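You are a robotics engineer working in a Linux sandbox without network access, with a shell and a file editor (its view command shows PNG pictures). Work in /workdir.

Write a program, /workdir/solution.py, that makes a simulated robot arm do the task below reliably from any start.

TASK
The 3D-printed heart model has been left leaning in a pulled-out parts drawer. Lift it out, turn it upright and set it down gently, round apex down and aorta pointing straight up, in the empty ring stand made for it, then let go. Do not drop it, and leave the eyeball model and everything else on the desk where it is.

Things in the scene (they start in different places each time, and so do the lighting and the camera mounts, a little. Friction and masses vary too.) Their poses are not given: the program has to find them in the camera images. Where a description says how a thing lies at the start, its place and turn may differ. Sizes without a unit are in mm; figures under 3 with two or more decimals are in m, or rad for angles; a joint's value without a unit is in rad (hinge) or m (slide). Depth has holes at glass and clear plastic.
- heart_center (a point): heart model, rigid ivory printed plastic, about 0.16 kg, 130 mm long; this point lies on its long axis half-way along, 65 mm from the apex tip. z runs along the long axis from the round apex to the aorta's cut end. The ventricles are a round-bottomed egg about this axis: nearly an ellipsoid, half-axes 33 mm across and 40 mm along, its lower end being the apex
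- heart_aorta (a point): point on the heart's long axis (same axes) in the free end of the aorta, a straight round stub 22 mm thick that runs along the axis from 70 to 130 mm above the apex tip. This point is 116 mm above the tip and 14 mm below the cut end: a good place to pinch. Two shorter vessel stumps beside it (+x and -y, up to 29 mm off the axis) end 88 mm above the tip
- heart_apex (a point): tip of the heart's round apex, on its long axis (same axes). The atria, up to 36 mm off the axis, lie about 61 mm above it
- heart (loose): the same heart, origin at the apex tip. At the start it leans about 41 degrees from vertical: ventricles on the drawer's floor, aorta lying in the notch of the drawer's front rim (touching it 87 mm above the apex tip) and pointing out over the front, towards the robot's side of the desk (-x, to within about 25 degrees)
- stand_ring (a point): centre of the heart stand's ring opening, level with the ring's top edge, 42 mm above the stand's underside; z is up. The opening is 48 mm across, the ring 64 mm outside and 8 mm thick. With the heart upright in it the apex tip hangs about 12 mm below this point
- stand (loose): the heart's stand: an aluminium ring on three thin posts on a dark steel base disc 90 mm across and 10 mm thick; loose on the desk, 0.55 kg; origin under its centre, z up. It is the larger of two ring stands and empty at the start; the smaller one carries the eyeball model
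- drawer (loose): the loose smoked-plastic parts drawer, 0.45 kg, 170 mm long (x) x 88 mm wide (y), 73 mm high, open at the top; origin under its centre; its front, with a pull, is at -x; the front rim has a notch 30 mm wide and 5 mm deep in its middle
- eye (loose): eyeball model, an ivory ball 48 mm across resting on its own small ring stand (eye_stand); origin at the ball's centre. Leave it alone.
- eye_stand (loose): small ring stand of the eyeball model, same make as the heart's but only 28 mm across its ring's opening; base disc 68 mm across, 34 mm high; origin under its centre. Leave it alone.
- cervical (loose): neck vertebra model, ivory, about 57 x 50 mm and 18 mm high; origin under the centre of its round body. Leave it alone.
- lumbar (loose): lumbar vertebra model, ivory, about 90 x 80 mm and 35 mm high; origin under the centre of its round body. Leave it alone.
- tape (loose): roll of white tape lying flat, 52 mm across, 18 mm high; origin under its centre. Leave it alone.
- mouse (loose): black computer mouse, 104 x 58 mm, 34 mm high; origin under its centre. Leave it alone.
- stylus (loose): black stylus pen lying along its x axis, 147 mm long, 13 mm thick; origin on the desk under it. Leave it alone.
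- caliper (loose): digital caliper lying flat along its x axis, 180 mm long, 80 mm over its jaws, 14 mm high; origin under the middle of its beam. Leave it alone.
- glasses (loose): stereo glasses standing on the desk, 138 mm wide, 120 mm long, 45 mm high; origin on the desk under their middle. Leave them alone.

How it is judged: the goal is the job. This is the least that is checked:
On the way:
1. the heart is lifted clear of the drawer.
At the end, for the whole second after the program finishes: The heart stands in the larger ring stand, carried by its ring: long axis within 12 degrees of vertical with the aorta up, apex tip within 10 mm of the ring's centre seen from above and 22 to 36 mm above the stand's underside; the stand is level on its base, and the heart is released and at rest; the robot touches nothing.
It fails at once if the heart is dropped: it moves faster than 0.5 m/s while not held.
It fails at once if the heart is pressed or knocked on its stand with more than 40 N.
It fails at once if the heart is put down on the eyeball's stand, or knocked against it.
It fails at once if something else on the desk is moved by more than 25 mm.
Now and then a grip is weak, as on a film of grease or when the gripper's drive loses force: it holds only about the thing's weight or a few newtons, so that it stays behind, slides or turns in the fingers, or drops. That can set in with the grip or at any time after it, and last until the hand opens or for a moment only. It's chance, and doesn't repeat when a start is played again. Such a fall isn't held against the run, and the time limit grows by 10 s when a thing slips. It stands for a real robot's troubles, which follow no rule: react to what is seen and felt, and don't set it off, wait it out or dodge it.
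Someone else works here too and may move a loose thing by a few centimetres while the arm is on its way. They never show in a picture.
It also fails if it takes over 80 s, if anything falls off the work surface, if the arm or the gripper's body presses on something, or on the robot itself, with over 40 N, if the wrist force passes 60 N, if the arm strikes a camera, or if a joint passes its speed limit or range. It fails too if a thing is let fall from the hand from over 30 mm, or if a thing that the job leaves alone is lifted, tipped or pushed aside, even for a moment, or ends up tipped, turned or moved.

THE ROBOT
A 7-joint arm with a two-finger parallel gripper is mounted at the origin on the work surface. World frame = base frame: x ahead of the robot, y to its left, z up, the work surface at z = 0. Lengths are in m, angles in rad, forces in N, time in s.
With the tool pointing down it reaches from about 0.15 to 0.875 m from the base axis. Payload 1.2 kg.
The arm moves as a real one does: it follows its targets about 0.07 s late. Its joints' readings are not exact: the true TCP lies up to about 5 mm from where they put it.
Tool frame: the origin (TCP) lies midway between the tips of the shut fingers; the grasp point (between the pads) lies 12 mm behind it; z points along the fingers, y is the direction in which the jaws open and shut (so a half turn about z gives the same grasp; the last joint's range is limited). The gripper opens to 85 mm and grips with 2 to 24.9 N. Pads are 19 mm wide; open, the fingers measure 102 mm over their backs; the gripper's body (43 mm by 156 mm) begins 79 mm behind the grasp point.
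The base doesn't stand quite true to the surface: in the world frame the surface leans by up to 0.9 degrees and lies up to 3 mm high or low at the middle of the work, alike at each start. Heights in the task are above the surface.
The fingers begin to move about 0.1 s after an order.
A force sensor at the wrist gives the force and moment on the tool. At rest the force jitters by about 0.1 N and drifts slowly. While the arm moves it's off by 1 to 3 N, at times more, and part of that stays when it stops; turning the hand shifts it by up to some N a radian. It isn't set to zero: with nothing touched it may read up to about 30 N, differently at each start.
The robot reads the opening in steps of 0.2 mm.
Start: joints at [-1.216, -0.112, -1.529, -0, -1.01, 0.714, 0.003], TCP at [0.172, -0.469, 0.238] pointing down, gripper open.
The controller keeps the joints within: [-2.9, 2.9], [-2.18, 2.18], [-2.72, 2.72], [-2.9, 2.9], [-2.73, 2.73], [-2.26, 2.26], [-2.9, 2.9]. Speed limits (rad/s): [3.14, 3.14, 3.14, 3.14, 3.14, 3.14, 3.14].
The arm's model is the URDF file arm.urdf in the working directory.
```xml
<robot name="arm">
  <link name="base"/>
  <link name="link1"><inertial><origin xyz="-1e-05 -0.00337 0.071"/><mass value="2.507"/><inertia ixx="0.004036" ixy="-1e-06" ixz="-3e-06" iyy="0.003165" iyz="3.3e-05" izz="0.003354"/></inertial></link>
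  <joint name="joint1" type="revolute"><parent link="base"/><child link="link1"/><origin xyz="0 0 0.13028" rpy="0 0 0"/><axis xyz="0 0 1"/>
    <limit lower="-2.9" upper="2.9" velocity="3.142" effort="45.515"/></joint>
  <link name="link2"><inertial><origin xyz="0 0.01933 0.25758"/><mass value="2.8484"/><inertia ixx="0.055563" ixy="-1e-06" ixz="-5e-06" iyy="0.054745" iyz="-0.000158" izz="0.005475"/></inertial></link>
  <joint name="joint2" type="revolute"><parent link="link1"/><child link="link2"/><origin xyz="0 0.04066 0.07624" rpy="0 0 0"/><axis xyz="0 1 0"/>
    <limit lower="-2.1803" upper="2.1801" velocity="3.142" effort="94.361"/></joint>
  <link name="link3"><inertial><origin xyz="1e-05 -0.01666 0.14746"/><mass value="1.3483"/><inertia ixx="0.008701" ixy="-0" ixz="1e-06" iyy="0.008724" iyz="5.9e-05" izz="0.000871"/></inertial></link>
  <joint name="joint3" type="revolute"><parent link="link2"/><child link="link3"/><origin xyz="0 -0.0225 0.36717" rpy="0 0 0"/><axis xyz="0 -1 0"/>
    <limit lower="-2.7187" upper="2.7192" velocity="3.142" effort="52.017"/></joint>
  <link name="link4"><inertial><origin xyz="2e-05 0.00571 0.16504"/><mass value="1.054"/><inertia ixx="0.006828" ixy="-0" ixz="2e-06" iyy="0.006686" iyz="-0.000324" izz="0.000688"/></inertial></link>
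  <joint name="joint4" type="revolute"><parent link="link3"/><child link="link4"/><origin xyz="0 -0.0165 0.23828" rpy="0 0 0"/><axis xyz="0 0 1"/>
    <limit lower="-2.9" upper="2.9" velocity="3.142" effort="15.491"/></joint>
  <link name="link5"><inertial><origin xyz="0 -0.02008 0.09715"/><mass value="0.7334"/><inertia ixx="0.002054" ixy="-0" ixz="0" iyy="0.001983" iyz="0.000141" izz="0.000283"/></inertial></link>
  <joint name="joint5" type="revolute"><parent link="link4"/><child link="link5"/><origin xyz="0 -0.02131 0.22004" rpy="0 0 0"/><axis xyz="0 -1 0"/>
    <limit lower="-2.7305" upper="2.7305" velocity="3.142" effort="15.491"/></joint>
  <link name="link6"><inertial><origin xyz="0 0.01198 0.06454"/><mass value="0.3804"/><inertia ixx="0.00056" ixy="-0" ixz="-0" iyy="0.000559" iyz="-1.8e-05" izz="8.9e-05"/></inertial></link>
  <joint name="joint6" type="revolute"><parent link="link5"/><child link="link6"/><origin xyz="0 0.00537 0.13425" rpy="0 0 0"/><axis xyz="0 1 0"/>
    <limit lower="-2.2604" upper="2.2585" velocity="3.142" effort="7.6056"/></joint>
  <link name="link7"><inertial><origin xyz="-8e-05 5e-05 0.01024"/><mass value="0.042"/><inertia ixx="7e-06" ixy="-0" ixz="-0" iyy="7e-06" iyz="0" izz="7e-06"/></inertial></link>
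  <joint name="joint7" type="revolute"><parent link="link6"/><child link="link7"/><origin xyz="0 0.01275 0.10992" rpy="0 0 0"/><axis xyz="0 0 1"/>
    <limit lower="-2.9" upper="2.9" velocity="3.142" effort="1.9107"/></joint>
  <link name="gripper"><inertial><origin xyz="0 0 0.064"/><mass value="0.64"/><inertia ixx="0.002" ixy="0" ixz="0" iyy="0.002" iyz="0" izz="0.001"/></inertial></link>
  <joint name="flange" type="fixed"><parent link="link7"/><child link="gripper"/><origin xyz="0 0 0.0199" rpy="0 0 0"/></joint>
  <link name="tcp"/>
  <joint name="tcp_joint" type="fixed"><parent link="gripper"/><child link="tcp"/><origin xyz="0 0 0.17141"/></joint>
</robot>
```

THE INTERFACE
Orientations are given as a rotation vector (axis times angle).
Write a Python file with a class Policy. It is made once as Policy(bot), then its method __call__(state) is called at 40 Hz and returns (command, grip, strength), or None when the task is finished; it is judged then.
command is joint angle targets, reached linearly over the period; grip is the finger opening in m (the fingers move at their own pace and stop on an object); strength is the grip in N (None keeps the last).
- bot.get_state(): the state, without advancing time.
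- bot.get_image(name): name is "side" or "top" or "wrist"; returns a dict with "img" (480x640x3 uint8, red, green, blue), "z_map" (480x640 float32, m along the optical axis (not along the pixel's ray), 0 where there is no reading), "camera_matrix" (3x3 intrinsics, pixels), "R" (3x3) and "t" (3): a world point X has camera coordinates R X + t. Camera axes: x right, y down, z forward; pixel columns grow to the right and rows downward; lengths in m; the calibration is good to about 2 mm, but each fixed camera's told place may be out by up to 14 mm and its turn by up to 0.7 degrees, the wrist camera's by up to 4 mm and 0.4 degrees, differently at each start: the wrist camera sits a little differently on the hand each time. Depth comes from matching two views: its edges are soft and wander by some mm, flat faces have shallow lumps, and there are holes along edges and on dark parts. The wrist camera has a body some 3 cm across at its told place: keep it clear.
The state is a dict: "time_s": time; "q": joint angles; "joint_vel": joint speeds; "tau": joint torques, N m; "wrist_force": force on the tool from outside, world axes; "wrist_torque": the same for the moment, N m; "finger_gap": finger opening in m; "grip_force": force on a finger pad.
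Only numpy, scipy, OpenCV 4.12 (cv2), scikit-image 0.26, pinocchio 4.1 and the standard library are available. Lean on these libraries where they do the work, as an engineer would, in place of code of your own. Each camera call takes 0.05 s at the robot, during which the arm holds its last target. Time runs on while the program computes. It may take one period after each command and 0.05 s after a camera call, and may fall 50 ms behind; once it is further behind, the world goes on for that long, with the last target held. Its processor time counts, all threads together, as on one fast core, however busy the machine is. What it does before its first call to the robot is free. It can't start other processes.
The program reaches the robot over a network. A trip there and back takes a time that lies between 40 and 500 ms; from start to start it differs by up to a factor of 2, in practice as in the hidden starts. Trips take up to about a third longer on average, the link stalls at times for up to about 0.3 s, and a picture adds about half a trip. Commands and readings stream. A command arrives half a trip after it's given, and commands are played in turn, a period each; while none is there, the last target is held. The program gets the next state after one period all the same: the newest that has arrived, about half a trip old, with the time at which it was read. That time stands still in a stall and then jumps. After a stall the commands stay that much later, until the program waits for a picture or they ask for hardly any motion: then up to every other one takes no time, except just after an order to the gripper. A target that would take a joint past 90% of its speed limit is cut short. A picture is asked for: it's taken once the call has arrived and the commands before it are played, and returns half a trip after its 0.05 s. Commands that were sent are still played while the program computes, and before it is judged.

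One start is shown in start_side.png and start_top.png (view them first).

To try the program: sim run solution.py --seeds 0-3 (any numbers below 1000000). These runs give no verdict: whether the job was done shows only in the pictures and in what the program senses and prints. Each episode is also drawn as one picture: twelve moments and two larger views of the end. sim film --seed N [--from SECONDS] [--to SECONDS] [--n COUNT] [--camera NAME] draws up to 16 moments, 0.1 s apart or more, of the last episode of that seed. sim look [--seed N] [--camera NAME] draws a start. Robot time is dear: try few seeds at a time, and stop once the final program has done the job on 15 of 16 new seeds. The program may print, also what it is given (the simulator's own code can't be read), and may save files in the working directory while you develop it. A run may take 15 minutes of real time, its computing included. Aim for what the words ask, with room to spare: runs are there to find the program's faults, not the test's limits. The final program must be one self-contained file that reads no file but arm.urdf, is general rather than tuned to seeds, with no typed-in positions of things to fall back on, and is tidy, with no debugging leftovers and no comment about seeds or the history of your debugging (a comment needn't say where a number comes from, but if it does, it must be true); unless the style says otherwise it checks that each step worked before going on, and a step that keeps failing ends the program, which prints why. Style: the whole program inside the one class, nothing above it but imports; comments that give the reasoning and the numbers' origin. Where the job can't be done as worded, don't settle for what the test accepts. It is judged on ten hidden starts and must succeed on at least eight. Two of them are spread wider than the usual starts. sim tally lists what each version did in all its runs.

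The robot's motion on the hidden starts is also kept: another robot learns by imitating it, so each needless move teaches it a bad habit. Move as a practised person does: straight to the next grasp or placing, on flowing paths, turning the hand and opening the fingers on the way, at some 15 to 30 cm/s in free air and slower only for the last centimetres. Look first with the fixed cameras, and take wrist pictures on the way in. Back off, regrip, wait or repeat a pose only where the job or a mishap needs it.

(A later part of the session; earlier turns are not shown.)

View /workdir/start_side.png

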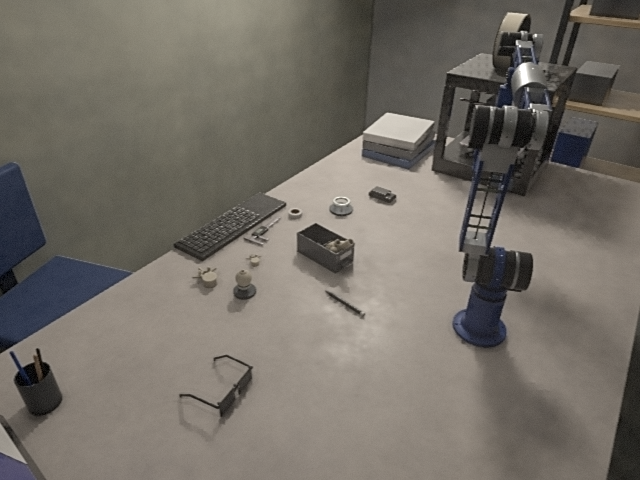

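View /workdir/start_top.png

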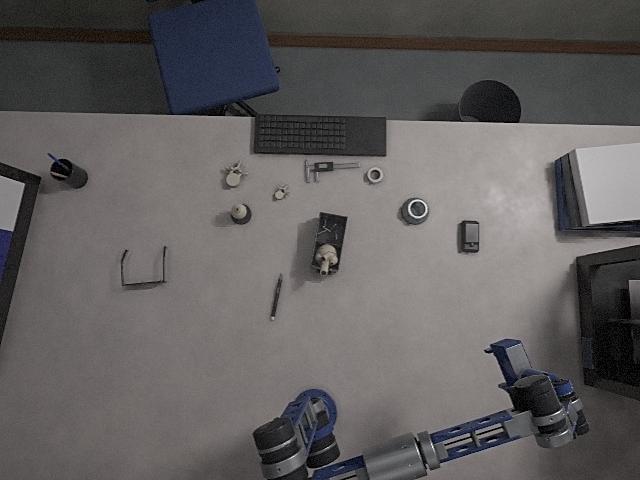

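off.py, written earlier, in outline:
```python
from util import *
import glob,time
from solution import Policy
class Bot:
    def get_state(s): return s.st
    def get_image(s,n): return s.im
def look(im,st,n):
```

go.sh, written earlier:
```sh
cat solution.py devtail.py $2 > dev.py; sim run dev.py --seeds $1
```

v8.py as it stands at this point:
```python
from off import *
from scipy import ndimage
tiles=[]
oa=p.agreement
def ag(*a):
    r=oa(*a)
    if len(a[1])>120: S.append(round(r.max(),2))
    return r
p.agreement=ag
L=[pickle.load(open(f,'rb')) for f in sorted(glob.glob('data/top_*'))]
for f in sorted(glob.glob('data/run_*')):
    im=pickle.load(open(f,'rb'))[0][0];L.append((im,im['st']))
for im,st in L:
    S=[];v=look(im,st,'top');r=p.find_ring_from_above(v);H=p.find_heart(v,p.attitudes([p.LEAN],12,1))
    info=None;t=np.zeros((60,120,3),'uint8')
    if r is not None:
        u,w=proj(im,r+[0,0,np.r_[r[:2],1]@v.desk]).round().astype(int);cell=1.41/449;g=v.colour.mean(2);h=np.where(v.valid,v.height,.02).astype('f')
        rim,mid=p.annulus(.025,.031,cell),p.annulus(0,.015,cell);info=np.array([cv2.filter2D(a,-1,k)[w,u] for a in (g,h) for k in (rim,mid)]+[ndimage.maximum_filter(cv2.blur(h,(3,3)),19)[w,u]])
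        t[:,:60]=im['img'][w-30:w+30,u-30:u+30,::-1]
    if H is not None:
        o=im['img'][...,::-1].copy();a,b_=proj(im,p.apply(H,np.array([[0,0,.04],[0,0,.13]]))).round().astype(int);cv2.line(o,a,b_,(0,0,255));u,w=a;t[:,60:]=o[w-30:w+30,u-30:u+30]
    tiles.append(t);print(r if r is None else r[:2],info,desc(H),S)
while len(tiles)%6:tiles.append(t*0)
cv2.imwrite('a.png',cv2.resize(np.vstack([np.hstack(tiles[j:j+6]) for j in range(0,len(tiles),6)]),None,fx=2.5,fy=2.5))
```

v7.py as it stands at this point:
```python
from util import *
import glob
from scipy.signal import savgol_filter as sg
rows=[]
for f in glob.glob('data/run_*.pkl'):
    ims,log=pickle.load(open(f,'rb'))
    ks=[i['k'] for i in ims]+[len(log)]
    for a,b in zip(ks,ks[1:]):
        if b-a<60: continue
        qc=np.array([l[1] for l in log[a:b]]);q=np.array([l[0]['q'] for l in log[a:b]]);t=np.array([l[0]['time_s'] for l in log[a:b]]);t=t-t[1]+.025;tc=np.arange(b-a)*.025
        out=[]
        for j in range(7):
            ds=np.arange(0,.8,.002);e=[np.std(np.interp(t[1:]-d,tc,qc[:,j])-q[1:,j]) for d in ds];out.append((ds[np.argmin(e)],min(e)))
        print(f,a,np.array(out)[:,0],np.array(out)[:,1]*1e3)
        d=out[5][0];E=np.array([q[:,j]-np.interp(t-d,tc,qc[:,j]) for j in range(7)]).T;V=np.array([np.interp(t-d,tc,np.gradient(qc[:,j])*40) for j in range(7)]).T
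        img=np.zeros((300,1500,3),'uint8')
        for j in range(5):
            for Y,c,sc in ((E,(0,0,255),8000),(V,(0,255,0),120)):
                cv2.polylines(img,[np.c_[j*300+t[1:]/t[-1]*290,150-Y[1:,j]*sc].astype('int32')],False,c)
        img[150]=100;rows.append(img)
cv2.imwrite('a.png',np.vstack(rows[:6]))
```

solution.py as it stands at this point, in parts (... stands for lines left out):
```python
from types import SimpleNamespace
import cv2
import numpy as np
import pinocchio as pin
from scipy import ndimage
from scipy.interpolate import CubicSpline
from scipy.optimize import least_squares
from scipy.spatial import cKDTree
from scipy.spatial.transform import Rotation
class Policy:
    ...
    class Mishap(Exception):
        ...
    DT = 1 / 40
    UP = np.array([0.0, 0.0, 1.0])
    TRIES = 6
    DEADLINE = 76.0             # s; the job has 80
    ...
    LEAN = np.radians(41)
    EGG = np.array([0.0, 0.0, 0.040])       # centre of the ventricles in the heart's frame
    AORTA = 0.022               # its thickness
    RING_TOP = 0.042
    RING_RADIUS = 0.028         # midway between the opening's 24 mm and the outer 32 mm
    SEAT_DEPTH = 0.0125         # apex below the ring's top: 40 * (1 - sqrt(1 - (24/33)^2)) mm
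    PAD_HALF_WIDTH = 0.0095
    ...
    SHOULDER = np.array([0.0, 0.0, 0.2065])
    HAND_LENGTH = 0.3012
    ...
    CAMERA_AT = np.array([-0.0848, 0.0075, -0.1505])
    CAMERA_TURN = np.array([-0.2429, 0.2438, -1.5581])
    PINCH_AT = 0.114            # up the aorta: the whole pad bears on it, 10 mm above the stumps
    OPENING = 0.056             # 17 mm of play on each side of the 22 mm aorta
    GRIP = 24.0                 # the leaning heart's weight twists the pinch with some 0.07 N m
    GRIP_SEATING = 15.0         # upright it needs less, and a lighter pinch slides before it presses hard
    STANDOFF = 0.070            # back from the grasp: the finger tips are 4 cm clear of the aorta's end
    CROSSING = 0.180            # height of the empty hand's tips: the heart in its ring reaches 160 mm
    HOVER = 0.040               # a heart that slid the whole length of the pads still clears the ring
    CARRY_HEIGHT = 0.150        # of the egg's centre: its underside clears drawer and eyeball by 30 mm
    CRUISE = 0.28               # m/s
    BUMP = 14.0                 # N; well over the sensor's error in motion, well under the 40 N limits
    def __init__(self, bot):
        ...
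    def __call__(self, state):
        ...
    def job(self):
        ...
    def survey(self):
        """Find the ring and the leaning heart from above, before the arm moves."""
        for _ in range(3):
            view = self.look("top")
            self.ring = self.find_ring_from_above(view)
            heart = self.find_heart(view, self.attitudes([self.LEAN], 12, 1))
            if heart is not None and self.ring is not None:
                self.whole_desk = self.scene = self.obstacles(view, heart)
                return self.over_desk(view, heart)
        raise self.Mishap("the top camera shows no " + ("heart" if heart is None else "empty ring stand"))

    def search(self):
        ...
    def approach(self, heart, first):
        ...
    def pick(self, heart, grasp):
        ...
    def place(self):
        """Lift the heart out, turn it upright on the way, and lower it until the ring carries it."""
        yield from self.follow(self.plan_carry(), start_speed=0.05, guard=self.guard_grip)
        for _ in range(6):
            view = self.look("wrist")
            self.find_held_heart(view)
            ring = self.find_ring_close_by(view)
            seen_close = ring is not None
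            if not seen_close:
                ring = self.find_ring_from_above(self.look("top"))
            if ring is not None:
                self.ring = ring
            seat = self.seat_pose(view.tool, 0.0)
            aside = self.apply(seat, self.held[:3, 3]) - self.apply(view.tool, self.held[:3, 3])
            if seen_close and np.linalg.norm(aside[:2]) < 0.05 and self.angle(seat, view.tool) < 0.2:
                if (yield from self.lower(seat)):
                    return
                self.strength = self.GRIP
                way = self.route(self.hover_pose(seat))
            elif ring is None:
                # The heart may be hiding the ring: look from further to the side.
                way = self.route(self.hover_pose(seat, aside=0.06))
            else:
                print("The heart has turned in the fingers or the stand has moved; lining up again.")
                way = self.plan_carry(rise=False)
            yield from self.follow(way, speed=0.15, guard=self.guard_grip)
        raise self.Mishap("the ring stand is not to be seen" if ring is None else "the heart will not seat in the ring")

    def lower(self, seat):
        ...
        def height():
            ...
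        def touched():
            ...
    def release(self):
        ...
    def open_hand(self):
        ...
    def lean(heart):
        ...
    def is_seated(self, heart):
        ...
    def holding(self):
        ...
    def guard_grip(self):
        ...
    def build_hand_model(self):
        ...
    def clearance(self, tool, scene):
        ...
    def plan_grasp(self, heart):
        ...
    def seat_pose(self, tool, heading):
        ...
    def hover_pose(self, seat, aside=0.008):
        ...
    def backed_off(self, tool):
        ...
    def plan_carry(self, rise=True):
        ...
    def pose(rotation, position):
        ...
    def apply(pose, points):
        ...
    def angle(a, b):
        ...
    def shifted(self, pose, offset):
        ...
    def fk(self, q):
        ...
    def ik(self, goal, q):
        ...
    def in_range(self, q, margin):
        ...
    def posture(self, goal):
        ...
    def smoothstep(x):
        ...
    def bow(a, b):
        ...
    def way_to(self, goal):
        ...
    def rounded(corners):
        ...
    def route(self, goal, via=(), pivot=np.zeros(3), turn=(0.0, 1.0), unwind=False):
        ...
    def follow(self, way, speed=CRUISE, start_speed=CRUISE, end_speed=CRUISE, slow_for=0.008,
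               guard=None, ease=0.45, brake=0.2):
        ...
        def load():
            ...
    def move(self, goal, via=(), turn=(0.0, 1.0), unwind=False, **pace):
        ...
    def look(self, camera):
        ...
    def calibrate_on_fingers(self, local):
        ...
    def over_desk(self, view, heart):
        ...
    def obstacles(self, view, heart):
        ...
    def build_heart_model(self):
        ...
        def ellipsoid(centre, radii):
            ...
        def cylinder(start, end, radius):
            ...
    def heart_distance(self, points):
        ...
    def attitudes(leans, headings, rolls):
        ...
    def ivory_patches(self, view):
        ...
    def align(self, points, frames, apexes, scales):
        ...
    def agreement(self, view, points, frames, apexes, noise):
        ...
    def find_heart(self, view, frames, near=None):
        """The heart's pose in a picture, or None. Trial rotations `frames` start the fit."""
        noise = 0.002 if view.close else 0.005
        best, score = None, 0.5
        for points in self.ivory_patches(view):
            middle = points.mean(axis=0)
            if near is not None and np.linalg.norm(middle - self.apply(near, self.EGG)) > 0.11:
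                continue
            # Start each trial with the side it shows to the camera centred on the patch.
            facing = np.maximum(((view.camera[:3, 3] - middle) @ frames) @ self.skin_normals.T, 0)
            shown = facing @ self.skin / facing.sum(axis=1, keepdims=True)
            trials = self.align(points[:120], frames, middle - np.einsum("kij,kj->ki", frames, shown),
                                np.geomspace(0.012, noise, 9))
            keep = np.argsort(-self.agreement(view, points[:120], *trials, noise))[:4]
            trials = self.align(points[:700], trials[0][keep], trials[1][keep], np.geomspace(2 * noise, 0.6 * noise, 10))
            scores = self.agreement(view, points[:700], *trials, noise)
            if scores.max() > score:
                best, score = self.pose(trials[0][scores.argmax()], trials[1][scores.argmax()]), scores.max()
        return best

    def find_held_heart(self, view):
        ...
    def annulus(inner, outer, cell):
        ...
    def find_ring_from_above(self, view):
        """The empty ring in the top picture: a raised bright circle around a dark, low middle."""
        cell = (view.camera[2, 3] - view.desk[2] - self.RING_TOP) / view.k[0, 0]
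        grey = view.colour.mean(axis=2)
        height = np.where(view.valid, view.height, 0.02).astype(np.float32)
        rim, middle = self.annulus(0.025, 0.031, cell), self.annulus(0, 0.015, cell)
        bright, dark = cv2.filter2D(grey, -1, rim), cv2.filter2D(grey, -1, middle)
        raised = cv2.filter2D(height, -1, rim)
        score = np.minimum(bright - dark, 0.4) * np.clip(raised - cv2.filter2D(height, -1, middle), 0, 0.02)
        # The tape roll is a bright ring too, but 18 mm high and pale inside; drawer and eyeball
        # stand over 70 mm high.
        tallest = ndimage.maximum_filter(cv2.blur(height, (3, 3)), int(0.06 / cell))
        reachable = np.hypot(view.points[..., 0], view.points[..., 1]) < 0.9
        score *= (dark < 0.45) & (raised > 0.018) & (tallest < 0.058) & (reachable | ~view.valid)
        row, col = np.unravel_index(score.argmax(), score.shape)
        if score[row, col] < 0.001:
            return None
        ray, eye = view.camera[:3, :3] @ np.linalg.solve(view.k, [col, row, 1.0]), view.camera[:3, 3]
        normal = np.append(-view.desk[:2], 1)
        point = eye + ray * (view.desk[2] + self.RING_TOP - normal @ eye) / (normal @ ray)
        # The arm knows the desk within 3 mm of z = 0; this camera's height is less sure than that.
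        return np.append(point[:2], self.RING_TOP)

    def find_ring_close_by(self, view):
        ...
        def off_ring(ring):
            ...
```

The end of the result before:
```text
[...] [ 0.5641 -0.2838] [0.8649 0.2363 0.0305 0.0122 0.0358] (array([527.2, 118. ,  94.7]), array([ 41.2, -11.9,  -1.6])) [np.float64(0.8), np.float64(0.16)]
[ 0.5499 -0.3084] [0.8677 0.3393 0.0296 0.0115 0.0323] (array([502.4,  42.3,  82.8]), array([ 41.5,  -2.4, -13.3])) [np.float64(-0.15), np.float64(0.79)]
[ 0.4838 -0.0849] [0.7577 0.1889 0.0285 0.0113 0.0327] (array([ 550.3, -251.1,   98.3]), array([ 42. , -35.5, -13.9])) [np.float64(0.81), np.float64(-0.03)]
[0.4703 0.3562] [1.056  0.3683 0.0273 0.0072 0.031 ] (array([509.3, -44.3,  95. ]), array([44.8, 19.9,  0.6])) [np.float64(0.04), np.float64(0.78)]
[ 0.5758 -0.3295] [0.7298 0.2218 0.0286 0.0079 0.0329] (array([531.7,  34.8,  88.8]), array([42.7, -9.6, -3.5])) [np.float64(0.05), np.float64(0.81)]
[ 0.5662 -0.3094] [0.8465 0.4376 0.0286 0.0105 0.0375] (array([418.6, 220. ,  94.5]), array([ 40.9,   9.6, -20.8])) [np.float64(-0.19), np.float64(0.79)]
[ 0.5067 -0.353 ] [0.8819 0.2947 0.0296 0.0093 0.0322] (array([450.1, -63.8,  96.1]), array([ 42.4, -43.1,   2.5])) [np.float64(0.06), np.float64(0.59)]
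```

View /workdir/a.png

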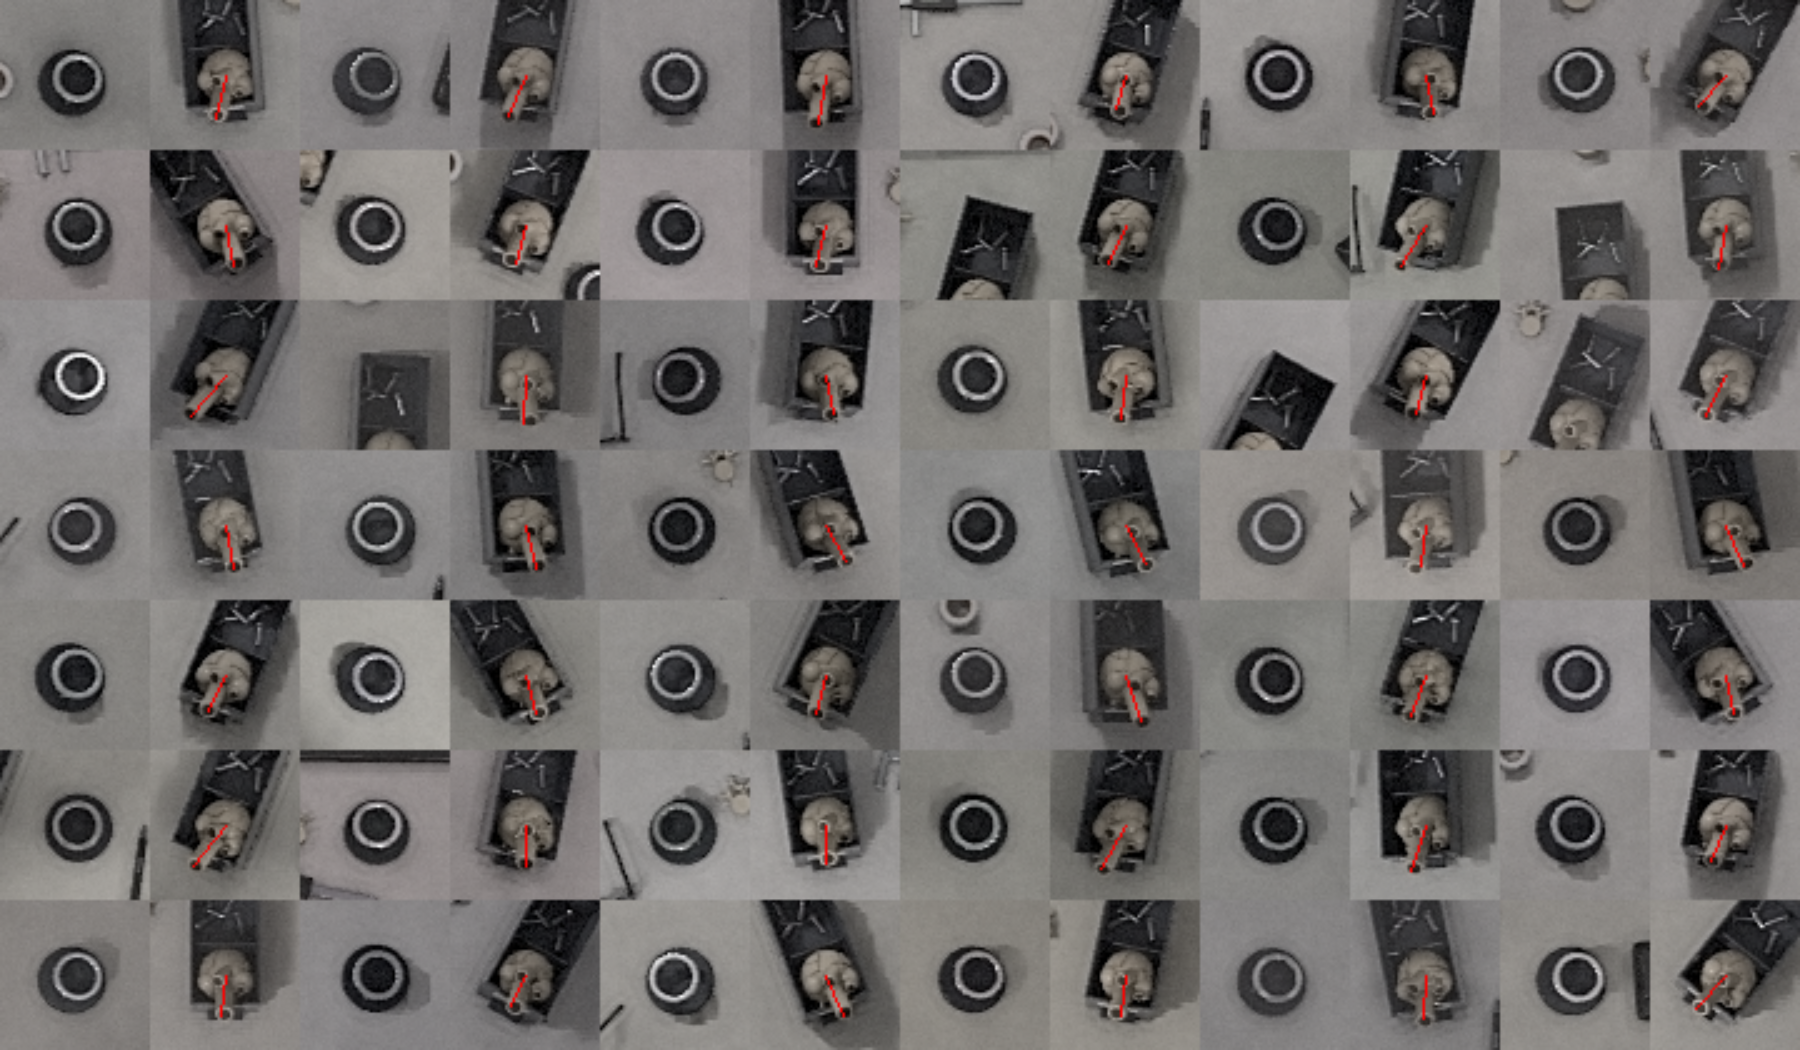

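```bash
cd /workdir; cat > edit3.py <<'E'
s=open('solution.py').read()
def between(a,b,new):
    global s
    i=s.index(a);j=s.index(b,i);s=s[:i]+new+s[j:]
between('        """The empty ring in the top picture','        ray, eye =','''        """The empty ring in the top picture, where both height and brightness match the stand's; or None."""
        cell = (view.camera[2, 3] - view.desk[2] - self.RING_TOP) / view.k[0, 0]
        valid = view.valid.astype(np.float32)
        height = cv2.GaussianBlur(view.height * valid, (0, 0), 1) / (cv2.GaussianBlur(valid, (0, 0), 1) + 1e-6)

        def match(image, reach, on_ring, on_disc, blur):
            half = int(reach / cell)
            radius = cell * np.hypot(*np.mgrid[-half:half + 1, -half:half + 1])
            stand = np.where(np.abs(radius - self.RING_RADIUS) < 0.004, on_ring, on_disc * (radius < 0.045))
            stand = cv2.GaussianBlur(stand.astype(np.float32), (0, 0), blur)
            return np.pad(np.maximum(cv2.matchTemplate(image, stand, cv2.TM_CCOEFF_NORMED), 0), half)

        # Brightness is matched over a smaller patch, as perspective shifts the disc under the ring.
        score = match(height, 0.052, self.RING_TOP, 0.010, 1.5) * match(view.colour.mean(axis=2), 0.036, 1.0, 0.0, 0.8)
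        # The thin ring reads about 28 mm high from up here; the tape roll is 18 mm high at most.
        score *= cv2.filter2D(height, -1, self.annulus(0.025, 0.031, cell)) > 0.018
        row, col = np.unravel_index(score.argmax(), score.shape)
        if score[row, col] < 0.35:
            return None
''')
s=s.replace("best, score = None, 0.5\n","best, score = None, 0.45        # the heart scores 0.6 and more, the eyeball under 0.35\n")
open('solution.py','w').write(s)
E
python edit3.py
cat > v9.py <<'E'
from off import *
import solution
L=[pickle.load(open(f,'rb')) for f in sorted(glob.glob('data/top_*'))]
for f in sorted(glob.glob('data/run_*')):
    im=pickle.load(open(f,'rb'))[0][0];L.append((im,im['st']))
import sys
def tr(fr,ev,arg):
    if fr.f_code.co_name!='find_ring_from_above':return None
    def loc(fr,ev,arg):
        if ev=='return':G.update(fr.f_locals)
        return loc
    return loc
G={};tiles=[];out=[]
for im,st in L:
    v=look(im,st,'top');t=time.process_time();sys.settrace(tr);r=p.find_ring_from_above(v);sys.settrace(None);t=time.process_time()-t
    sc=G['score'].copy();w,u=G['row'],G['col'];b1=sc.max();sc[w-8:w+9,u-8:u+9]=0;out.append((b1,sc.max(),t));tiles.append(im['img'][w-30:w+30,u-30:u+30,::-1])
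out=np.array(out);print(np.sort(out[:,0]).round(2),np.sort(out[:,1]).round(2),out[:,2].max())
while len(tiles)%11:tiles.append(tiles[0]*0)
cv2.imwrite('a.png',cv2.resize(np.vstack([np.hstack(tiles[j:j+11]) for j in range(0,len(tiles),11)]),None,fx=2,fy=2))
E
python v9.py
```

View /workdir/a.png

```text
[0.4  0.43 0.45 0.49 0.53 0.53 0.54 0.56 0.56 0.57 0.58 0.59 0.59 0.6  0.6  0.61 0.61 0.62 0.62 0.62 0.62 0.64 0.64 0.66 0.66 0.66 0.67 0.67 0.67 0.67 0.67
 0.69 0.69 0.7  0.7  0.71 0.72 0.73 0.73 0.73 0.74 0.74] [0.12 0.12 0.13 0.13 0.13 0.13 0.13 0.13 0.14 0.14 0.14 0.14 0.15 0.15 0.15 0.15 0.16 0.16 0.16 0.16 0.16 0.16 0.17 0.17 0.17 0.17 0.17 0.17 0.17 0.18 0.18
 0.19 0.19 0.19 0.2  0.2  0.2  0.2  0.21 0.22 0.22 0.24] 0.027937769999999862
```

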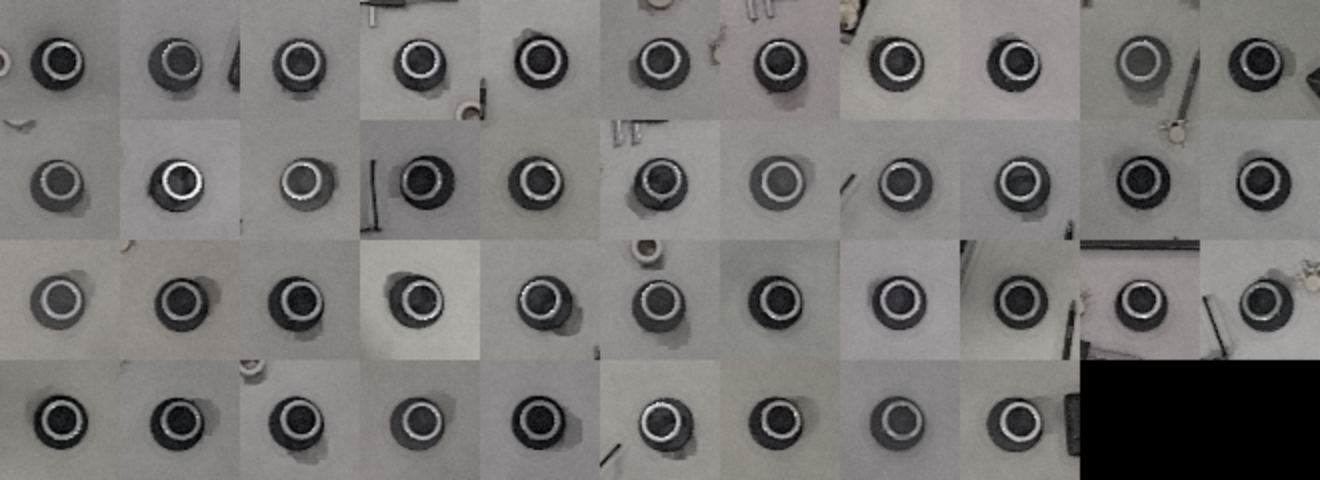

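```bash
cd /workdir; cp solution.py keep.py; for v in 0.030 0.033; do sed "s/axis=2), 0.036/axis=2), $v/" keep.py > solution.py; echo $v; python v9.py; done; cp keep.py solution.py
```

```text
0.030
[0.63 0.66 0.67 0.69 0.7  0.71 0.72 0.73 0.74 0.76 0.76 0.77 0.77 0.77 0.77 0.78 0.78 0.79 0.79 0.79 0.79 0.79 0.79 0.8  0.8  0.8  0.8  0.8  0.81 0.81 0.82
 0.82 0.82 0.82 0.83 0.83 0.83 0.83 0.83 0.85 0.87 0.87] [0.19 0.2  0.2  0.21 0.21 0.21 0.21 0.21 0.21 0.21 0.21 0.21 0.21 0.21 0.21 0.22 0.22 0.22 0.22 0.22 0.22 0.22 0.22 0.23 0.23 0.23 0.23 0.23 0.23 0.23 0.23
 0.23 0.23 0.23 0.24 0.24 0.25 0.25 0.25 0.25 0.25 0.25] 0.026583040000000002
0.033
[0.53 0.53 0.55 0.59 0.6  0.62 0.62 0.63 0.66 0.66 0.66 0.67 0.68 0.68 0.69 0.69 0.69 0.7  0.7  0.7  0.72 0.73 0.73 0.73 0.73 0.74 0.74 0.74 0.74 0.74 0.74
 0.74 0.76 0.76 0.76 0.77 0.77 0.77 0.79 0.8  0.81 0.83] [0.15 0.15 0.16 0.16 0.16 0.17 0.17 0.17 0.17 0.17 0.17 0.17 0.17 0.18 0.18 0.18 0.18 0.18 0.18 0.18 0.18 0.18 0.18 0.18 0.18 0.19 0.19 0.19 0.19 0.19 0.19
 0.19 0.19 0.19 0.2  0.2  0.2  0.2  0.2  0.2  0.2  0.21] 0.023605239999999972
```

```bash
cd /workdir; sed -i "s/axis=2), 0.036/axis=2), 0.030/; s/if score\[row, col\] < 0.35:/if score[row, col] < 0.4:       # the stand scores 0.6 and more, anything else up to 0.25/; s/^from scipy import ndimage\n//" solution.py; sed -i '/^from scipy import ndimage/d' solution.py; grep -n ndimage solution.py
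cat >> devtail.py <<'E'
    def agreement(s,v,pts,*a):
        r=Base.agreement(s,v,pts,*a)
        if len(pts)>120 and r.max()>.3:print('  fit %.2f'%r.max(),end='')
        return r
E
cat > inj_late.py <<'E'
B2=Policy
class Policy(B2):
    n=0
    def find_ring_close_by(s,v):
        r=B2.find_ring_close_by(s,v);s.n+=1
        if s.n==1:
            a=s.force_zero[0]*7;r=r+np.array([np.cos(a),np.sin(a),0])*.024
        return r
E
cat > inj_stay.py <<'E'
B2=Policy
class Policy(B2):
    k=None
    def __call__(s,st):
        r=B2.__call__(s,st)
        if r is None: return r
        if s.k is None and s.holding() and st['grip_force']>15: s.k=0
        if s.k is not None:
            s.k+=1
            if s.k<30: return r[0],0.027,r[2]
        return r
E
cat > inj_limp.py <<'E'
B2=Policy
class Policy(B2):
    k=None
    def __call__(s,st):
        r=B2.__call__(s,st)
        if r is None: return r
        if s.k is None and s.holding() and st['grip_force']>15: s.k=0
        if s.k is not None:
            s.k+=1
            if s.opening>0:s.k=-1e9
            if s.k>50: return r[0],r[1],2.0
        return r
E
sh go.sh 12,13 inj_late.py; sh go.sh 14 inj_stay.py;sh go.sh 15 inj_limp.py
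```

```text
seed 12: ran (16.94 s, 0.07 s of it while the program computed)
  peaks (forces smoothed over 0.04 s; joint_speed as a share of its limit): {'wrist_N': 9.06, 'joint_speed': 0.48}
  printed:
      fit 0.72  fit 0.84  fit 0.84t 9.0 held: was [ -0.  -0. -12.] [ 0.342 -0.    -0.94 ] now [ -0.3   0.2 -11.7] [ 0.345  0.007 -0.939]
    t 9.0 ring [ 647.7 -239.6   42. ]
    The heart met something 11 mm early; lining up again.
      fit 0.86t 11.4 held: was [ -0.3   0.2 -11.7] [ 0.345  0.007 -0.939] now [  1.1   0.1 -13.5] [ 0.305  0.001 -0.952]
    t 11.4 ring [ 647.7 -239.5   41.9]
      fit 0.86Done: the heart stands in its ring, 0.1 degrees from upright.
    data/run_5423.pkl
seed 13: ran (14.79 s, 0.06 s of it while the program computed)
  peaks (forces smoothed over 0.04 s; joint_speed as a share of its limit): {'wrist_N': 15.02, 'joint_speed': 0.48}; upsets: ['stand was moved 32 mm at 2.0 s']
  printed:
      fit 0.73  fit 0.79  fit 0.83t 7.2 held: was [  0.   0. -12.] [ 0.342 -0.    -0.94 ] now [  0.4  -0.3 -11.8] [ 0.343  0.006 -0.939]
    t 7.2 ring [ 544.1 -246.7   43.2]
    The heart met something 11 mm early; lining up again.
      fit 0.84t 9.4 held: was [  0.4  -0.3 -11.8] [ 0.343  0.006 -0.939] now [  0.4  -0.1 -11.9] [ 0.342  0.009 -0.94 ]
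    t 9.4 ring [ 544.1 -246.7   43.3]
      fit 0.83Done: the heart stands in its ring, 0.3 degrees from upright.
    data/run_3339.pkl
seed 12 drawn, picture: /workdir/pics/film_54_12.png
seed 13 drawn, picture: /workdir/pics/film_54_13.png
2 run
seed 14: ran (20.93 s, 0.12 s of it while the program computed)
  peaks (forces smoothed over 0.04 s; joint_speed as a share of its limit): {'wrist_N': 7.31, 'joint_speed': 0.49}
  printed:
      fit 0.82  fit 0.80Mishap at 7.5 s: the heart slipped out of the fingers.
      fit 0.59  fit 0.82  fit 0.85t 15.2 held: was [  0.   0. -12.] [ 0.342 -0.    -0.94 ] now [ -0.1  -0.3 -11.8] [ 0.337  0.001 -0.942]
    t 15.2 ring [576.1 313.1  42.1]
      fit 0.82Done: the heart stands in its ring, 1.0 degrees from upright.
    data/run_8499.pkl
seed 14 drawn, picture: /workdir/pics/film_55_14.png
1 run
seed 15: ran (14.65 s, 0.06 s of it while the program computed)
  peaks (forces smoothed over 0.04 s; joint_speed as a share of its limit): {'wrist_N': 4.35, 'joint_speed': 0.31}
  printed:
      fit 0.79  fit 0.80  fit 0.84t 9.1 held: was [ -0.  -0. -12.] [ 0.342  0.    -0.94 ] now [-4.   0.  -3.2] [ 0.39  -0.004 -0.921]
    t 9.1 ring [552.3  74.4  43.6]
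      fit 0.84Done: the heart stands in its ring, 1.2 degrees from upright.
    data/run_2987.pkl
seed 15 drawn, picture: /workdir/pics/film_56_15.png
1 run
```

```bash
cd /workdir; sed -n 1,470p solution.py; awk 'length>120{print FILENAME": "FNR": "length}' solution.py
```

```text
from types import SimpleNamespace

import cv2
import numpy as np
import pinocchio as pin
from scipy.interpolate import CubicSpline
from scipy.optimize import least_squares
from scipy.spatial import cKDTree
from scipy.spatial.transform import Rotation


class Policy:
    """Lift the heart model out of its drawer and stand it upright in its ring.

    The top camera finds the heart and the ring. One wrist picture on the way in fixes the
    pinch on the aorta. A second, just short of the ring, shows the held heart and the ring
    together, so that camera and arm errors cancel. The seat itself is found by touch, and a
    last picture checks the result. A step that goes wrong raises Mishap; the heart is then
    looked for again and picked up from however it lies.

    Poses are 4x4 matrices. The heart's frame has its origin at the apex, z up the aorta.
    """

    class Mishap(Exception):
        """A step did not work."""

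    DT = 1 / 40
    UP = np.array([0.0, 0.0, 1.0])
    TRIES = 6
    DEADLINE = 76.0             # s; the job has 80

    # From the task's description.
    LEAN = np.radians(41)
    EGG = np.array([0.0, 0.0, 0.040])       # centre of the ventricles in the heart's frame
    AORTA = 0.022               # its thickness
    RING_TOP = 0.042
    RING_RADIUS = 0.028         # midway between the opening's 24 mm and the outer 32 mm
    SEAT_DEPTH = 0.0125         # apex below the ring's top: 40 * (1 - sqrt(1 - (24/33)^2)) mm
    PAD_HALF_WIDTH = 0.0095

    # From arm.urdf: the height of joint 2, and the length from joint 6 to the TCP.
    SHOULDER = np.array([0.0, 0.0, 0.2065])
    HAND_LENGTH = 0.3012

    # The wrist camera's told pose in the tool frame, read from its pictures with the arm at rest.
    CAMERA_AT = np.array([-0.0848, 0.0075, -0.1505])
    CAMERA_TURN = np.array([-0.2429, 0.2438, -1.5581])

    PINCH_AT = 0.114            # up the aorta: the whole pad bears on it, 10 mm above the stumps
    OPENING = 0.056             # 17 mm of play on each side of the 22 mm aorta
    GRIP = 24.0                 # the leaning heart's weight twists the pinch with some 0.07 N m
    GRIP_SEATING = 15.0         # upright it needs less, and a lighter pinch slides before it presses hard
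    STANDOFF = 0.070            # back from the grasp: the finger tips are 4 cm clear of the aorta's end
    CROSSING = 0.180            # height of the empty hand's tips: the heart in its ring reaches 160 mm
    HOVER = 0.040               # a heart that slid the whole length of the pads still clears the ring
    CARRY_HEIGHT = 0.150        # of the egg's centre: its underside clears drawer and eyeball by 30 mm
    CRUISE = 0.28               # m/s
    BUMP = 14.0                 # N; well over the sensor's error in motion, well under the 40 N limits

    def __init__(self, bot):
        self.bot = bot
        self.model = pin.buildModelFromUrdf("arm.urdf")
        self.data = self.model.createData()
        self.tcp = self.model.getFrameId("tcp")
        self.mount = self.pose(pin.exp3(self.CAMERA_TURN), self.CAMERA_AT)
        self.mount_error = np.zeros(3)
        self.rng = np.random.default_rng(0)
        self.build_heart_model()
        self.build_hand_model()
        self.any_way = self.attitudes(np.radians([15, 45, 75, 105, 140]), 8, 4)
        self.state = bot.get_state()
        self.q = np.array(self.state["q"], float)
        self.rest_posture = self.q.copy()
        self.force_zero = np.array(self.state["wrist_force"])
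        self.opening = self.state["finger_gap"]
        self.strength = self.GRIP
        self.steps = self.job()

    def __call__(self, state):
        self.state = state
        if state["time_s"] > self.DEADLINE:
            print("Stopped: out of time.")
            return None
        try:
            next(self.steps)
        except StopIteration:
            return None
        return self.q.copy(), self.opening, self.strength

    # ------------------------------------------------------------------ the job

    def job(self):
        """Each yield sends one period's command."""
        try:
            heart = self.survey()
        except self.Mishap as why:
            print(f"Stopped: {why}.")
            return
        for attempt in range(self.TRIES):
            try:
                # After a mishap with the heart still held, only the placing is tried again.
                if not self.holding():
                    if heart is None:
                        heart = yield from self.search()
                        if self.scene.close and self.is_seated(heart):
                            break
                    heart, grasp = yield from self.approach(heart, first=attempt == 0)
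                    if grasp is None:
                        break
                    yield from self.pick(heart, grasp)
                yield from self.place()
                heart = yield from self.release()
                if self.is_seated(heart):
                    break
                print(f"The heart leans {self.lean(heart):.0f} degrees or is not down in the ring; taking it again.")
            except self.Mishap as why:
                print(f"Mishap at {self.state['time_s']:.1f} s: {why}.")
                heart = None
        else:
            print(f"Stopped: the heart is not in its ring after {self.TRIES} tries.")
            return
        print(f"Done: the heart stands in its ring, {self.lean(heart):.1f} degrees from upright.")

    def survey(self):
        """Find the ring and the leaning heart from above, before the arm moves."""
        for _ in range(3):
            view = self.look("top")
            self.ring = self.find_ring_from_above(view)
            heart = self.find_heart(view, self.attitudes([self.LEAN], 12, 1))
            if heart is not None and self.ring is not None:
                self.whole_desk = self.scene = self.obstacles(view, heart)
                return self.over_desk(view, heart)
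        raise self.Mishap("the top camera shows no " + ("heart" if heart is None else "empty ring stand"))

    def search(self):
        """After a mishap: open the hand and find the heart, whichever way it lies now."""
        yield from self.open_hand()
        if self.fk(self.q)[2, 3] < self.CROSSING:
            yield from self.move(self.backed_off(self.fk(self.q)))
        for _ in range(2):
            for camera in ("wrist", "top", "side"):
                view = self.look(camera)
                heart = self.find_heart(view, self.any_way)
                if heart is not None:
                    self.scene = self.obstacles(view, heart)
                    return self.over_desk(view, heart)
            # The arm may hide it: swing aside and up, to where the wrist camera sees widely too.
            x, y = self.fk(self.q)[:2, 3]
            swing = pin.exp3((np.arctan2(y, x) - np.copysign(0.45, y)) * self.UP)
            goal = self.pose(swing @ np.diag([-1.0, 1.0, -1.0]), swing @ [0.45, 0.0, 0.28])
            yield from self.move(goal, via=self.way_to(goal), unwind=True)
        raise self.Mishap("no camera shows the heart")

    def approach(self, heart, first):
        """Come in and look from close by. Returns the heart's pose and the grasp, None if none is needed."""
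        grasp = self.plan_grasp(heart)
        self.opening = self.OPENING
        for _ in range(4):
            standoff = self.backed_off(grasp)
            yield from self.move(standoff, via=self.way_to(standoff), unwind=True)
            view = self.look("wrist")
            expected, heart = heart, self.find_heart(view, heart[None, :3, :3] if first else self.any_way, near=heart)
            if heart is None:
                raise self.Mishap("the heart is not where it was seen")
            self.scene = self.obstacles(view, heart)
            if self.is_seated(heart):
                return heart, None
            if first:
                # The top camera's error, up to 3 cm, is much the same at the ring as at the heart.
                error = self.apply(heart, self.EGG) - self.apply(expected, self.EGG)
                self.ring[:2] += np.clip(error[:2], -0.03, 0.03)
                first = False
            grasp = self.plan_grasp(heart)
            aside = (grasp[:3, 3] - standoff[:3, 3]) @ standoff[:3, :2]
            if np.linalg.norm(aside) < 0.05 and self.angle(grasp, standoff) < 0.5:
                return heart, grasp
        raise self.Mishap("the heart does not keep still")

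    def pick(self, heart, grasp):
        """Put the fingers around the aorta, shut them, and feel that they have it firmly."""
        # The finger tips reach the aorta's end 28 mm before the grasp: be in line by then.
        in_line = grasp[:3, 3] - 0.045 * grasp[:3, 2]
        yield from self.move(grasp, via=[in_line], turn=(0.0, 0.6), speed=0.15, end_speed=0.05)
        self.held = np.linalg.inv(grasp) @ heart
        for _ in range(2):
            self.opening, self.strength = 0.0, self.GRIP
            shut_for = 0.0
            for _ in range(int(2.5 / self.DT)):
                yield
                gap, force = self.state["finger_gap"], self.state["grip_force"]
                on_aorta = abs(gap - self.AORTA) < 0.004
                if on_aorta and force > 0.6 * self.GRIP:
                    return
                shut_for += self.DT * (gap < self.AORTA + 0.004)
                if shut_for > 0.6:
                    break
            yield from self.open_hand()
            if not on_aorta:
                raise self.Mishap(f"the fingers stopped at {gap * 1e3:.0f} mm, not on the aorta")
            print(f"The grip feels weak ({force:.1f} N); gripping again.")
        raise self.Mishap("the grip stays weak")

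    def place(self):
        """Lift the heart out, turn it upright on the way, and lower it until the ring carries it."""
        yield from self.follow(self.plan_carry(), start_speed=0.05, guard=self.guard_grip)
        for _ in range(6):
            view = self.look("wrist")
            self.find_held_heart(view)
            ring = self.find_ring_close_by(view)
            seen_close = ring is not None
            if not seen_close:
                ring = self.find_ring_from_above(self.look("top"))
            if ring is not None:
                self.ring = ring
            seat = self.seat_pose(view.tool, 0.0)
            aside = self.apply(seat, self.held[:3, 3]) - self.apply(view.tool, self.held[:3, 3])
            if seen_close and np.linalg.norm(aside[:2]) < 0.05 and self.angle(seat, view.tool) < 0.2:
                if (yield from self.lower(seat)):
                    return
                self.strength = self.GRIP
                way = self.route(self.hover_pose(seat))
            elif ring is None:
                # The heart may be hiding the ring: look from further to the side.
                way = self.route(self.hover_pose(seat, aside=0.06))
            else:
                print("The heart has turned in the fingers or the stand has moved; lining up again.")
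                way = self.plan_carry(rise=False)
            yield from self.follow(way, speed=0.15, guard=self.guard_grip)
        raise self.Mishap("the ring stand is not to be seen" if ring is None else "the heart will not seat in the ring")

    def lower(self, seat):
        """Lower the heart into the ring by touch. True if the ring took it at the expected height."""
        self.strength = self.GRIP_SEATING
        felt = [self.state["wrist_force"][2]]

        def height():
            return self.fk(self.state["q"])[2, 3] - seat[2, 3]

        def touched():
            self.guard_grip()
            felt.append(self.state["wrist_force"][2])
            # Twice the heart's weight; more further up, where the arm is fast and the sensor less true.
            return min(felt[-3:]) - np.median(felt) > (3.0 if height() < 0.004 else 5.0)

        # The arm gives about 1 mm to 3.5 N. A round trip of readings and commands takes up to half
        # a second, so at the creeping speed the heart is pressed by at most 10 N more than is felt.
        past, creep = 0.005, 0.006
        way = self.route(self.shifted(seat, -past * self.UP), via=[seat[:3, 3] + 0.024 * self.UP], turn=(0.0, 0.6))
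        touch = yield from self.follow(way, speed=0.10, end_speed=creep, slow_for=past + 0.001, guard=touched, brake=0.05)
        for _ in range(int(1.0 / self.DT)):
            if touch or height() < 0.0005 - past:
                break
            yield
            touch = touched()
        if touch:
            contact = height()
            if contact > 0.003:
                print(f"The heart met something {contact * 1e3:.0f} mm early; lining up again.")
                return False
            # Take back what was commanded beyond the touch, so the ring bears only the weight.
            here = self.fk(self.q)
            yield from self.move(self.shifted(here, (seat[2, 3] + contact + 0.0005 - here[2, 3]) * self.UP), ease=0.1)
            return True
        # Nothing felt: a weak grip lets the ring push the heart up between the pads. See if that is so.
        view = self.look("wrist")
        self.find_held_heart(view)
        heart = view.tool @ self.held
        return self.is_seated(heart) and np.linalg.norm((heart[:3, 3] - self.ring)[:2]) < 0.005

    def release(self):
        """Let go, draw the fingers off the aorta and look. Returns the heart's pose."""
        expected = self.fk(self.q) @ self.held
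        yield from self.open_hand()
        yield from self.move(self.backed_off(self.fk(self.q)), speed=0.15)
        view = self.look("wrist")
        heart = self.find_heart(view, expected[None, :3, :3], near=expected)
        if heart is None:
            raise self.Mishap("the heart is not in the ring after letting go")
        self.scene = self.obstacles(view, heart)
        return heart

    def open_hand(self):
        self.opening = self.OPENING
        for _ in range(int(2.0 / self.DT)):
            if self.state["finger_gap"] > self.AORTA + 0.008:
                return
            yield
        raise self.Mishap("the fingers do not open")

    @staticmethod
    def lean(heart):
        return np.degrees(np.arccos(np.clip(heart[2, 2], -1, 1)))

    def is_seated(self, heart):
        """Upright, with the apex as high over the desk as only the ring holds it.

        The seated heart hides the ring, hence no closer test of its place. The bounds are the
        job's 12 degrees and 22 to 36 mm, less a margin for measuring.
        """
        apex = heart[:3, 3]
        height = apex[2] - np.append(apex[:2], 1) @ self.scene.desk
        return self.lean(heart) < 8 and 0.026 < height < 0.033 and np.linalg.norm((apex - self.ring)[:2]) < 0.06

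    def holding(self):
        """Wide bounds: a heart that has slid to the pads' edge is still held, and must not be let go."""
        return self.opening == 0 and 0.008 < self.state["finger_gap"] < 0.032

    def guard_grip(self):
        if not self.holding():
            raise self.Mishap("the heart slipped out of the fingers")

    # ------------------------------------------------------------------ grasp and seat

    def build_hand_model(self):
        """Spheres (x, y, z, radius) in the tool frame that stand for the open hand and the wrist."""
        y = self.OPENING / 2
        fingers = [(x, s * (y + out), z, r) for s in (-1, 1) for x in (-0.005, 0.005)
                   for z, out, r in ((-0.005, 0.004, 0.005), (-0.020, 0.005, 0.006),
                                     (-0.040, 0.008, 0.008), (-0.065, 0.012, 0.012))]
        body = [(0, y, z, 0.026) for y in (-0.06, -0.03, 0, 0.03, 0.06) for z in (-0.11, -0.15)]
        wrist = [(0, 0, z, 0.055) for z in (-0.22, -0.30)]
        self.hand = np.array(fingers + body + wrist + [(*self.CAMERA_AT, 0.028)])

    def clearance(self, tool, scene):
        """Least distance from the hand to the desk and to the things seen on it."""
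        centres = self.apply(tool, self.hand[:, :3])
        to_things = scene.tree.query(centres, distance_upper_bound=0.08)[0]
        if not scene.close:
            # A fixed camera is too coarse to judge room for the fingers; the wrist camera will.
            to_things[self.hand[:, 3] < 0.02] = np.inf
        to_desk = centres[:, 2] - centres[:, :2] @ scene.desk[:2] - scene.desk[2]
        return (np.minimum(to_things, to_desk) - self.hand[:, 3]).min()

    def plan_grasp(self, heart):
        """Choose the pinch on the aorta: jaws across it, the hand slanted to it by some angle.

        The hand leans by the heart's lean less the slant when picking, and by the slant when
        placing. In the drawer 20 degrees shares the turn evenly, and lets the camera see past the
        heart to the ring. A heart lying on the desk needs a larger slant.
        """
        axis, tool = heart[:3, 2], self.fk(self.q)
        level = np.cross(self.UP, axis) if abs(axis[2]) < 0.97 else np.cross(axis, np.cross(tool[:3, 1], axis))
        level /= np.linalg.norm(level)
        options = []
        for roll in np.radians(np.arange(0, 360, 20)):
            jaw = pin.exp3(roll * axis) @ level
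            for slant in np.radians([20, 35, 50, 62, 74]):
                z = pin.exp3(slant * jaw) @ -axis
                lean = np.arccos(-z[2])
                if lean > np.radians(60):
                    continue
                frame = np.column_stack([np.cross(jaw, z), jaw, z])
                # The pads' middle is 12 mm behind the tips; near the desk only the tips will fit.
                for depth in (0.012, 0.006):
                    grasp = self.pose(frame, heart[:3, 3] + self.PINCH_AT * axis + depth * z)
                    cost = lean ** 2 + 1.3 * slant ** 2 + 0.1 * self.angle(grasp, tool) + 40 * (0.012 - depth)
                    options.append((cost, grasp))
        best, least = None, np.inf
        for cost, grasp in sorted(options, key=lambda option: option[0]):
            if cost >= least:
                break
            room = min(self.clearance(self.shifted(grasp, -back * grasp[:3, 2]), self.scene) for back in (0, 0.03))
            cost += 200 * max(0.0, 0.003 - room)
            if cost >= least or room < (-0.004 if self.scene.close else -0.02):
                continue
            # The arm must also get to the look before the grasp, and to the top of the lift after it.
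            lifted = self.shifted(grasp, 0.11 * self.UP)
            if all(self.posture(pose) is not None for pose in (grasp, self.backed_off(grasp), lifted)):
                best, least = grasp, cost
        if best is None:
            raise self.Mishap("the aorta cannot be reached as the heart lies")
        return best

    def seat_pose(self, tool, heading):
        """The tool pose that stands the held heart in the ring: righted the short way, then turned by `heading`."""
        righted = Rotation.align_vectors([self.UP], [(tool @ self.held)[:3, 2]])[0].as_matrix()
        frame = pin.exp3(heading * self.UP) @ righted @ tool[:3, :3]
        return self.pose(frame, self.ring - self.SEAT_DEPTH * self.UP - frame @ self.held[:3, 3])

    def hover_pose(self, seat, aside=0.008):
        """Above the seat, and a little away from the camera so that the heart hides less of the ring."""
        away = -(seat[:3, :3] @ self.CAMERA_AT) * [1, 1, 0]
        return self.shifted(seat, self.HOVER * self.UP + aside * away / np.linalg.norm(away))

    def backed_off(self, tool):
        return self.shifted(tool, -self.STANDOFF * tool[:3, 2])

    def plan_carry(self, rise=True):
        """The way to hover upright over the ring. The heart may face any way: take the easiest for the arm."""
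        tool, egg = self.fk(self.q), self.apply(self.held, self.EGG)
        options = []
        for heading in np.radians(np.arange(-165, 181, 15)):
            seat = self.seat_pose(tool, heading)
            q = self.posture(seat)
            if q is not None:
                cost = (0.5 if rise else 3.0) * abs(heading) + 0.5 * (q[6] - self.q[6]) ** 2 + q[3] ** 2
                options.append((cost + 200 * max(0.0, 0.015 - self.clearance(seat, self.whole_desk)), seat))
        for _, seat in sorted(options, key=lambda option: option[0]):
            if self.posture(self.backed_off(seat)) is None:
                continue
            hover = self.hover_pose(seat)
            start, end = self.apply(tool, egg), self.apply(hover, egg)
            try:
                if not rise and np.linalg.norm((end - start)[:2]) < 0.07:
                    return self.route(hover, pivot=egg)
                # The compartment leaves the egg only 3 mm of play, so it goes straight up, and the
                # turn begins 50 mm up, where its widest part is past the rim.
                top = [np.append(point[:2], self.CARRY_HEIGHT) for point in (start, end)]
                via = [top[0], self.bow(*top), top[1]]
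                length = np.linalg.norm(np.diff([start, *via, end], axis=0), axis=1).sum()
                return self.route(hover, via=via, pivot=egg, turn=(min(0.05 / length, 0.4), 1.0))
            except self.Mishap:
                continue
        raise self.Mishap("the ring cannot be reached with the heart upright")

    # ------------------------------------------------------------------ motion

    @staticmethod
    def pose(rotation, position):
        pose = np.eye(4)
        pose[:3, :3], pose[:3, 3] = rotation, position
        return pose

    @staticmethod
    def apply(pose, points):
        return points @ pose[:3, :3].T + pose[:3, 3]

    @staticmethod
    def angle(a, b):
        return np.linalg.norm(pin.log3(a[:3, :3] @ b[:3, :3].T))

    def shifted(self, pose, offset):
        return self.pose(pose[:3, :3], pose[:3, 3] + offset)

    def fk(self, q):
        pin.framesForwardKinematics(self.model, self.data, np.asarray(q, float))
        return self.data.oMf[self.tcp].homogeneous.copy()

    def ik(self, goal, q):
        """Joints for a tool pose, found from q on, or None. Their ranges are not looked at here.

        Joints 5 and 6 are parallel, so the spare freedom is how they share the wrist's bend. Joint 5
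        takes 0.586 of it, as in the start posture, and less far out, which lengthens the forearm.
        """
        span = np.linalg.norm(goal[:3, 3] - self.HAND_LENGTH * goal[:3, 2] - self.SHOULDER)
        part = 0.586 - 0.55 * self.smoothstep((span - 0.62) / 0.30)
        share = np.array([0, 0, 0, 0, 1 - part, part, 0])
        q = q.copy()
        for _ in range(20):
            tool = self.fk(q)
            error = np.concatenate([goal[:3, 3] - tool[:3, 3], pin.log3(goal[:3, :3] @ tool[:3, :3].T),
                                    [-share @ q]])
            if np.abs(error[:6]).max() < 5e-5:
                return q
            jac = np.vstack([pin.computeFrameJacobian(self.model, self.data, q, self.tcp,
                                                      pin.LOCAL_WORLD_ALIGNED), share])
            step = np.linalg.solve(jac.T @ jac + 1e-5 * np.eye(7), jac.T @ error)
            q += step * min(1.0, 0.5 / np.abs(step).max())
        return None

    def in_range(self, q, margin):
        return np.all((q > self.model.lowerPositionLimit + margin) & (q < self.model.upperPositionLimit - margin))

    def posture(self, goal):
        """Comfortable joints for a tool pose, elbow up and wrist bent down as at the start, or None."""
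        wrist = goal[:3, 3] - self.HAND_LENGTH * goal[:3, 2]
        if np.hypot(*wrist[:2]) < 0.16:     # too near the robot's own column
            return None
        q = self.rest_posture.copy()
        q[0] = np.arctan2(wrist[1], wrist[0])
solution.py: 249: 122
solution.py: 668: 121
solution.py: 671: 124
solution.py: 786: 121
```

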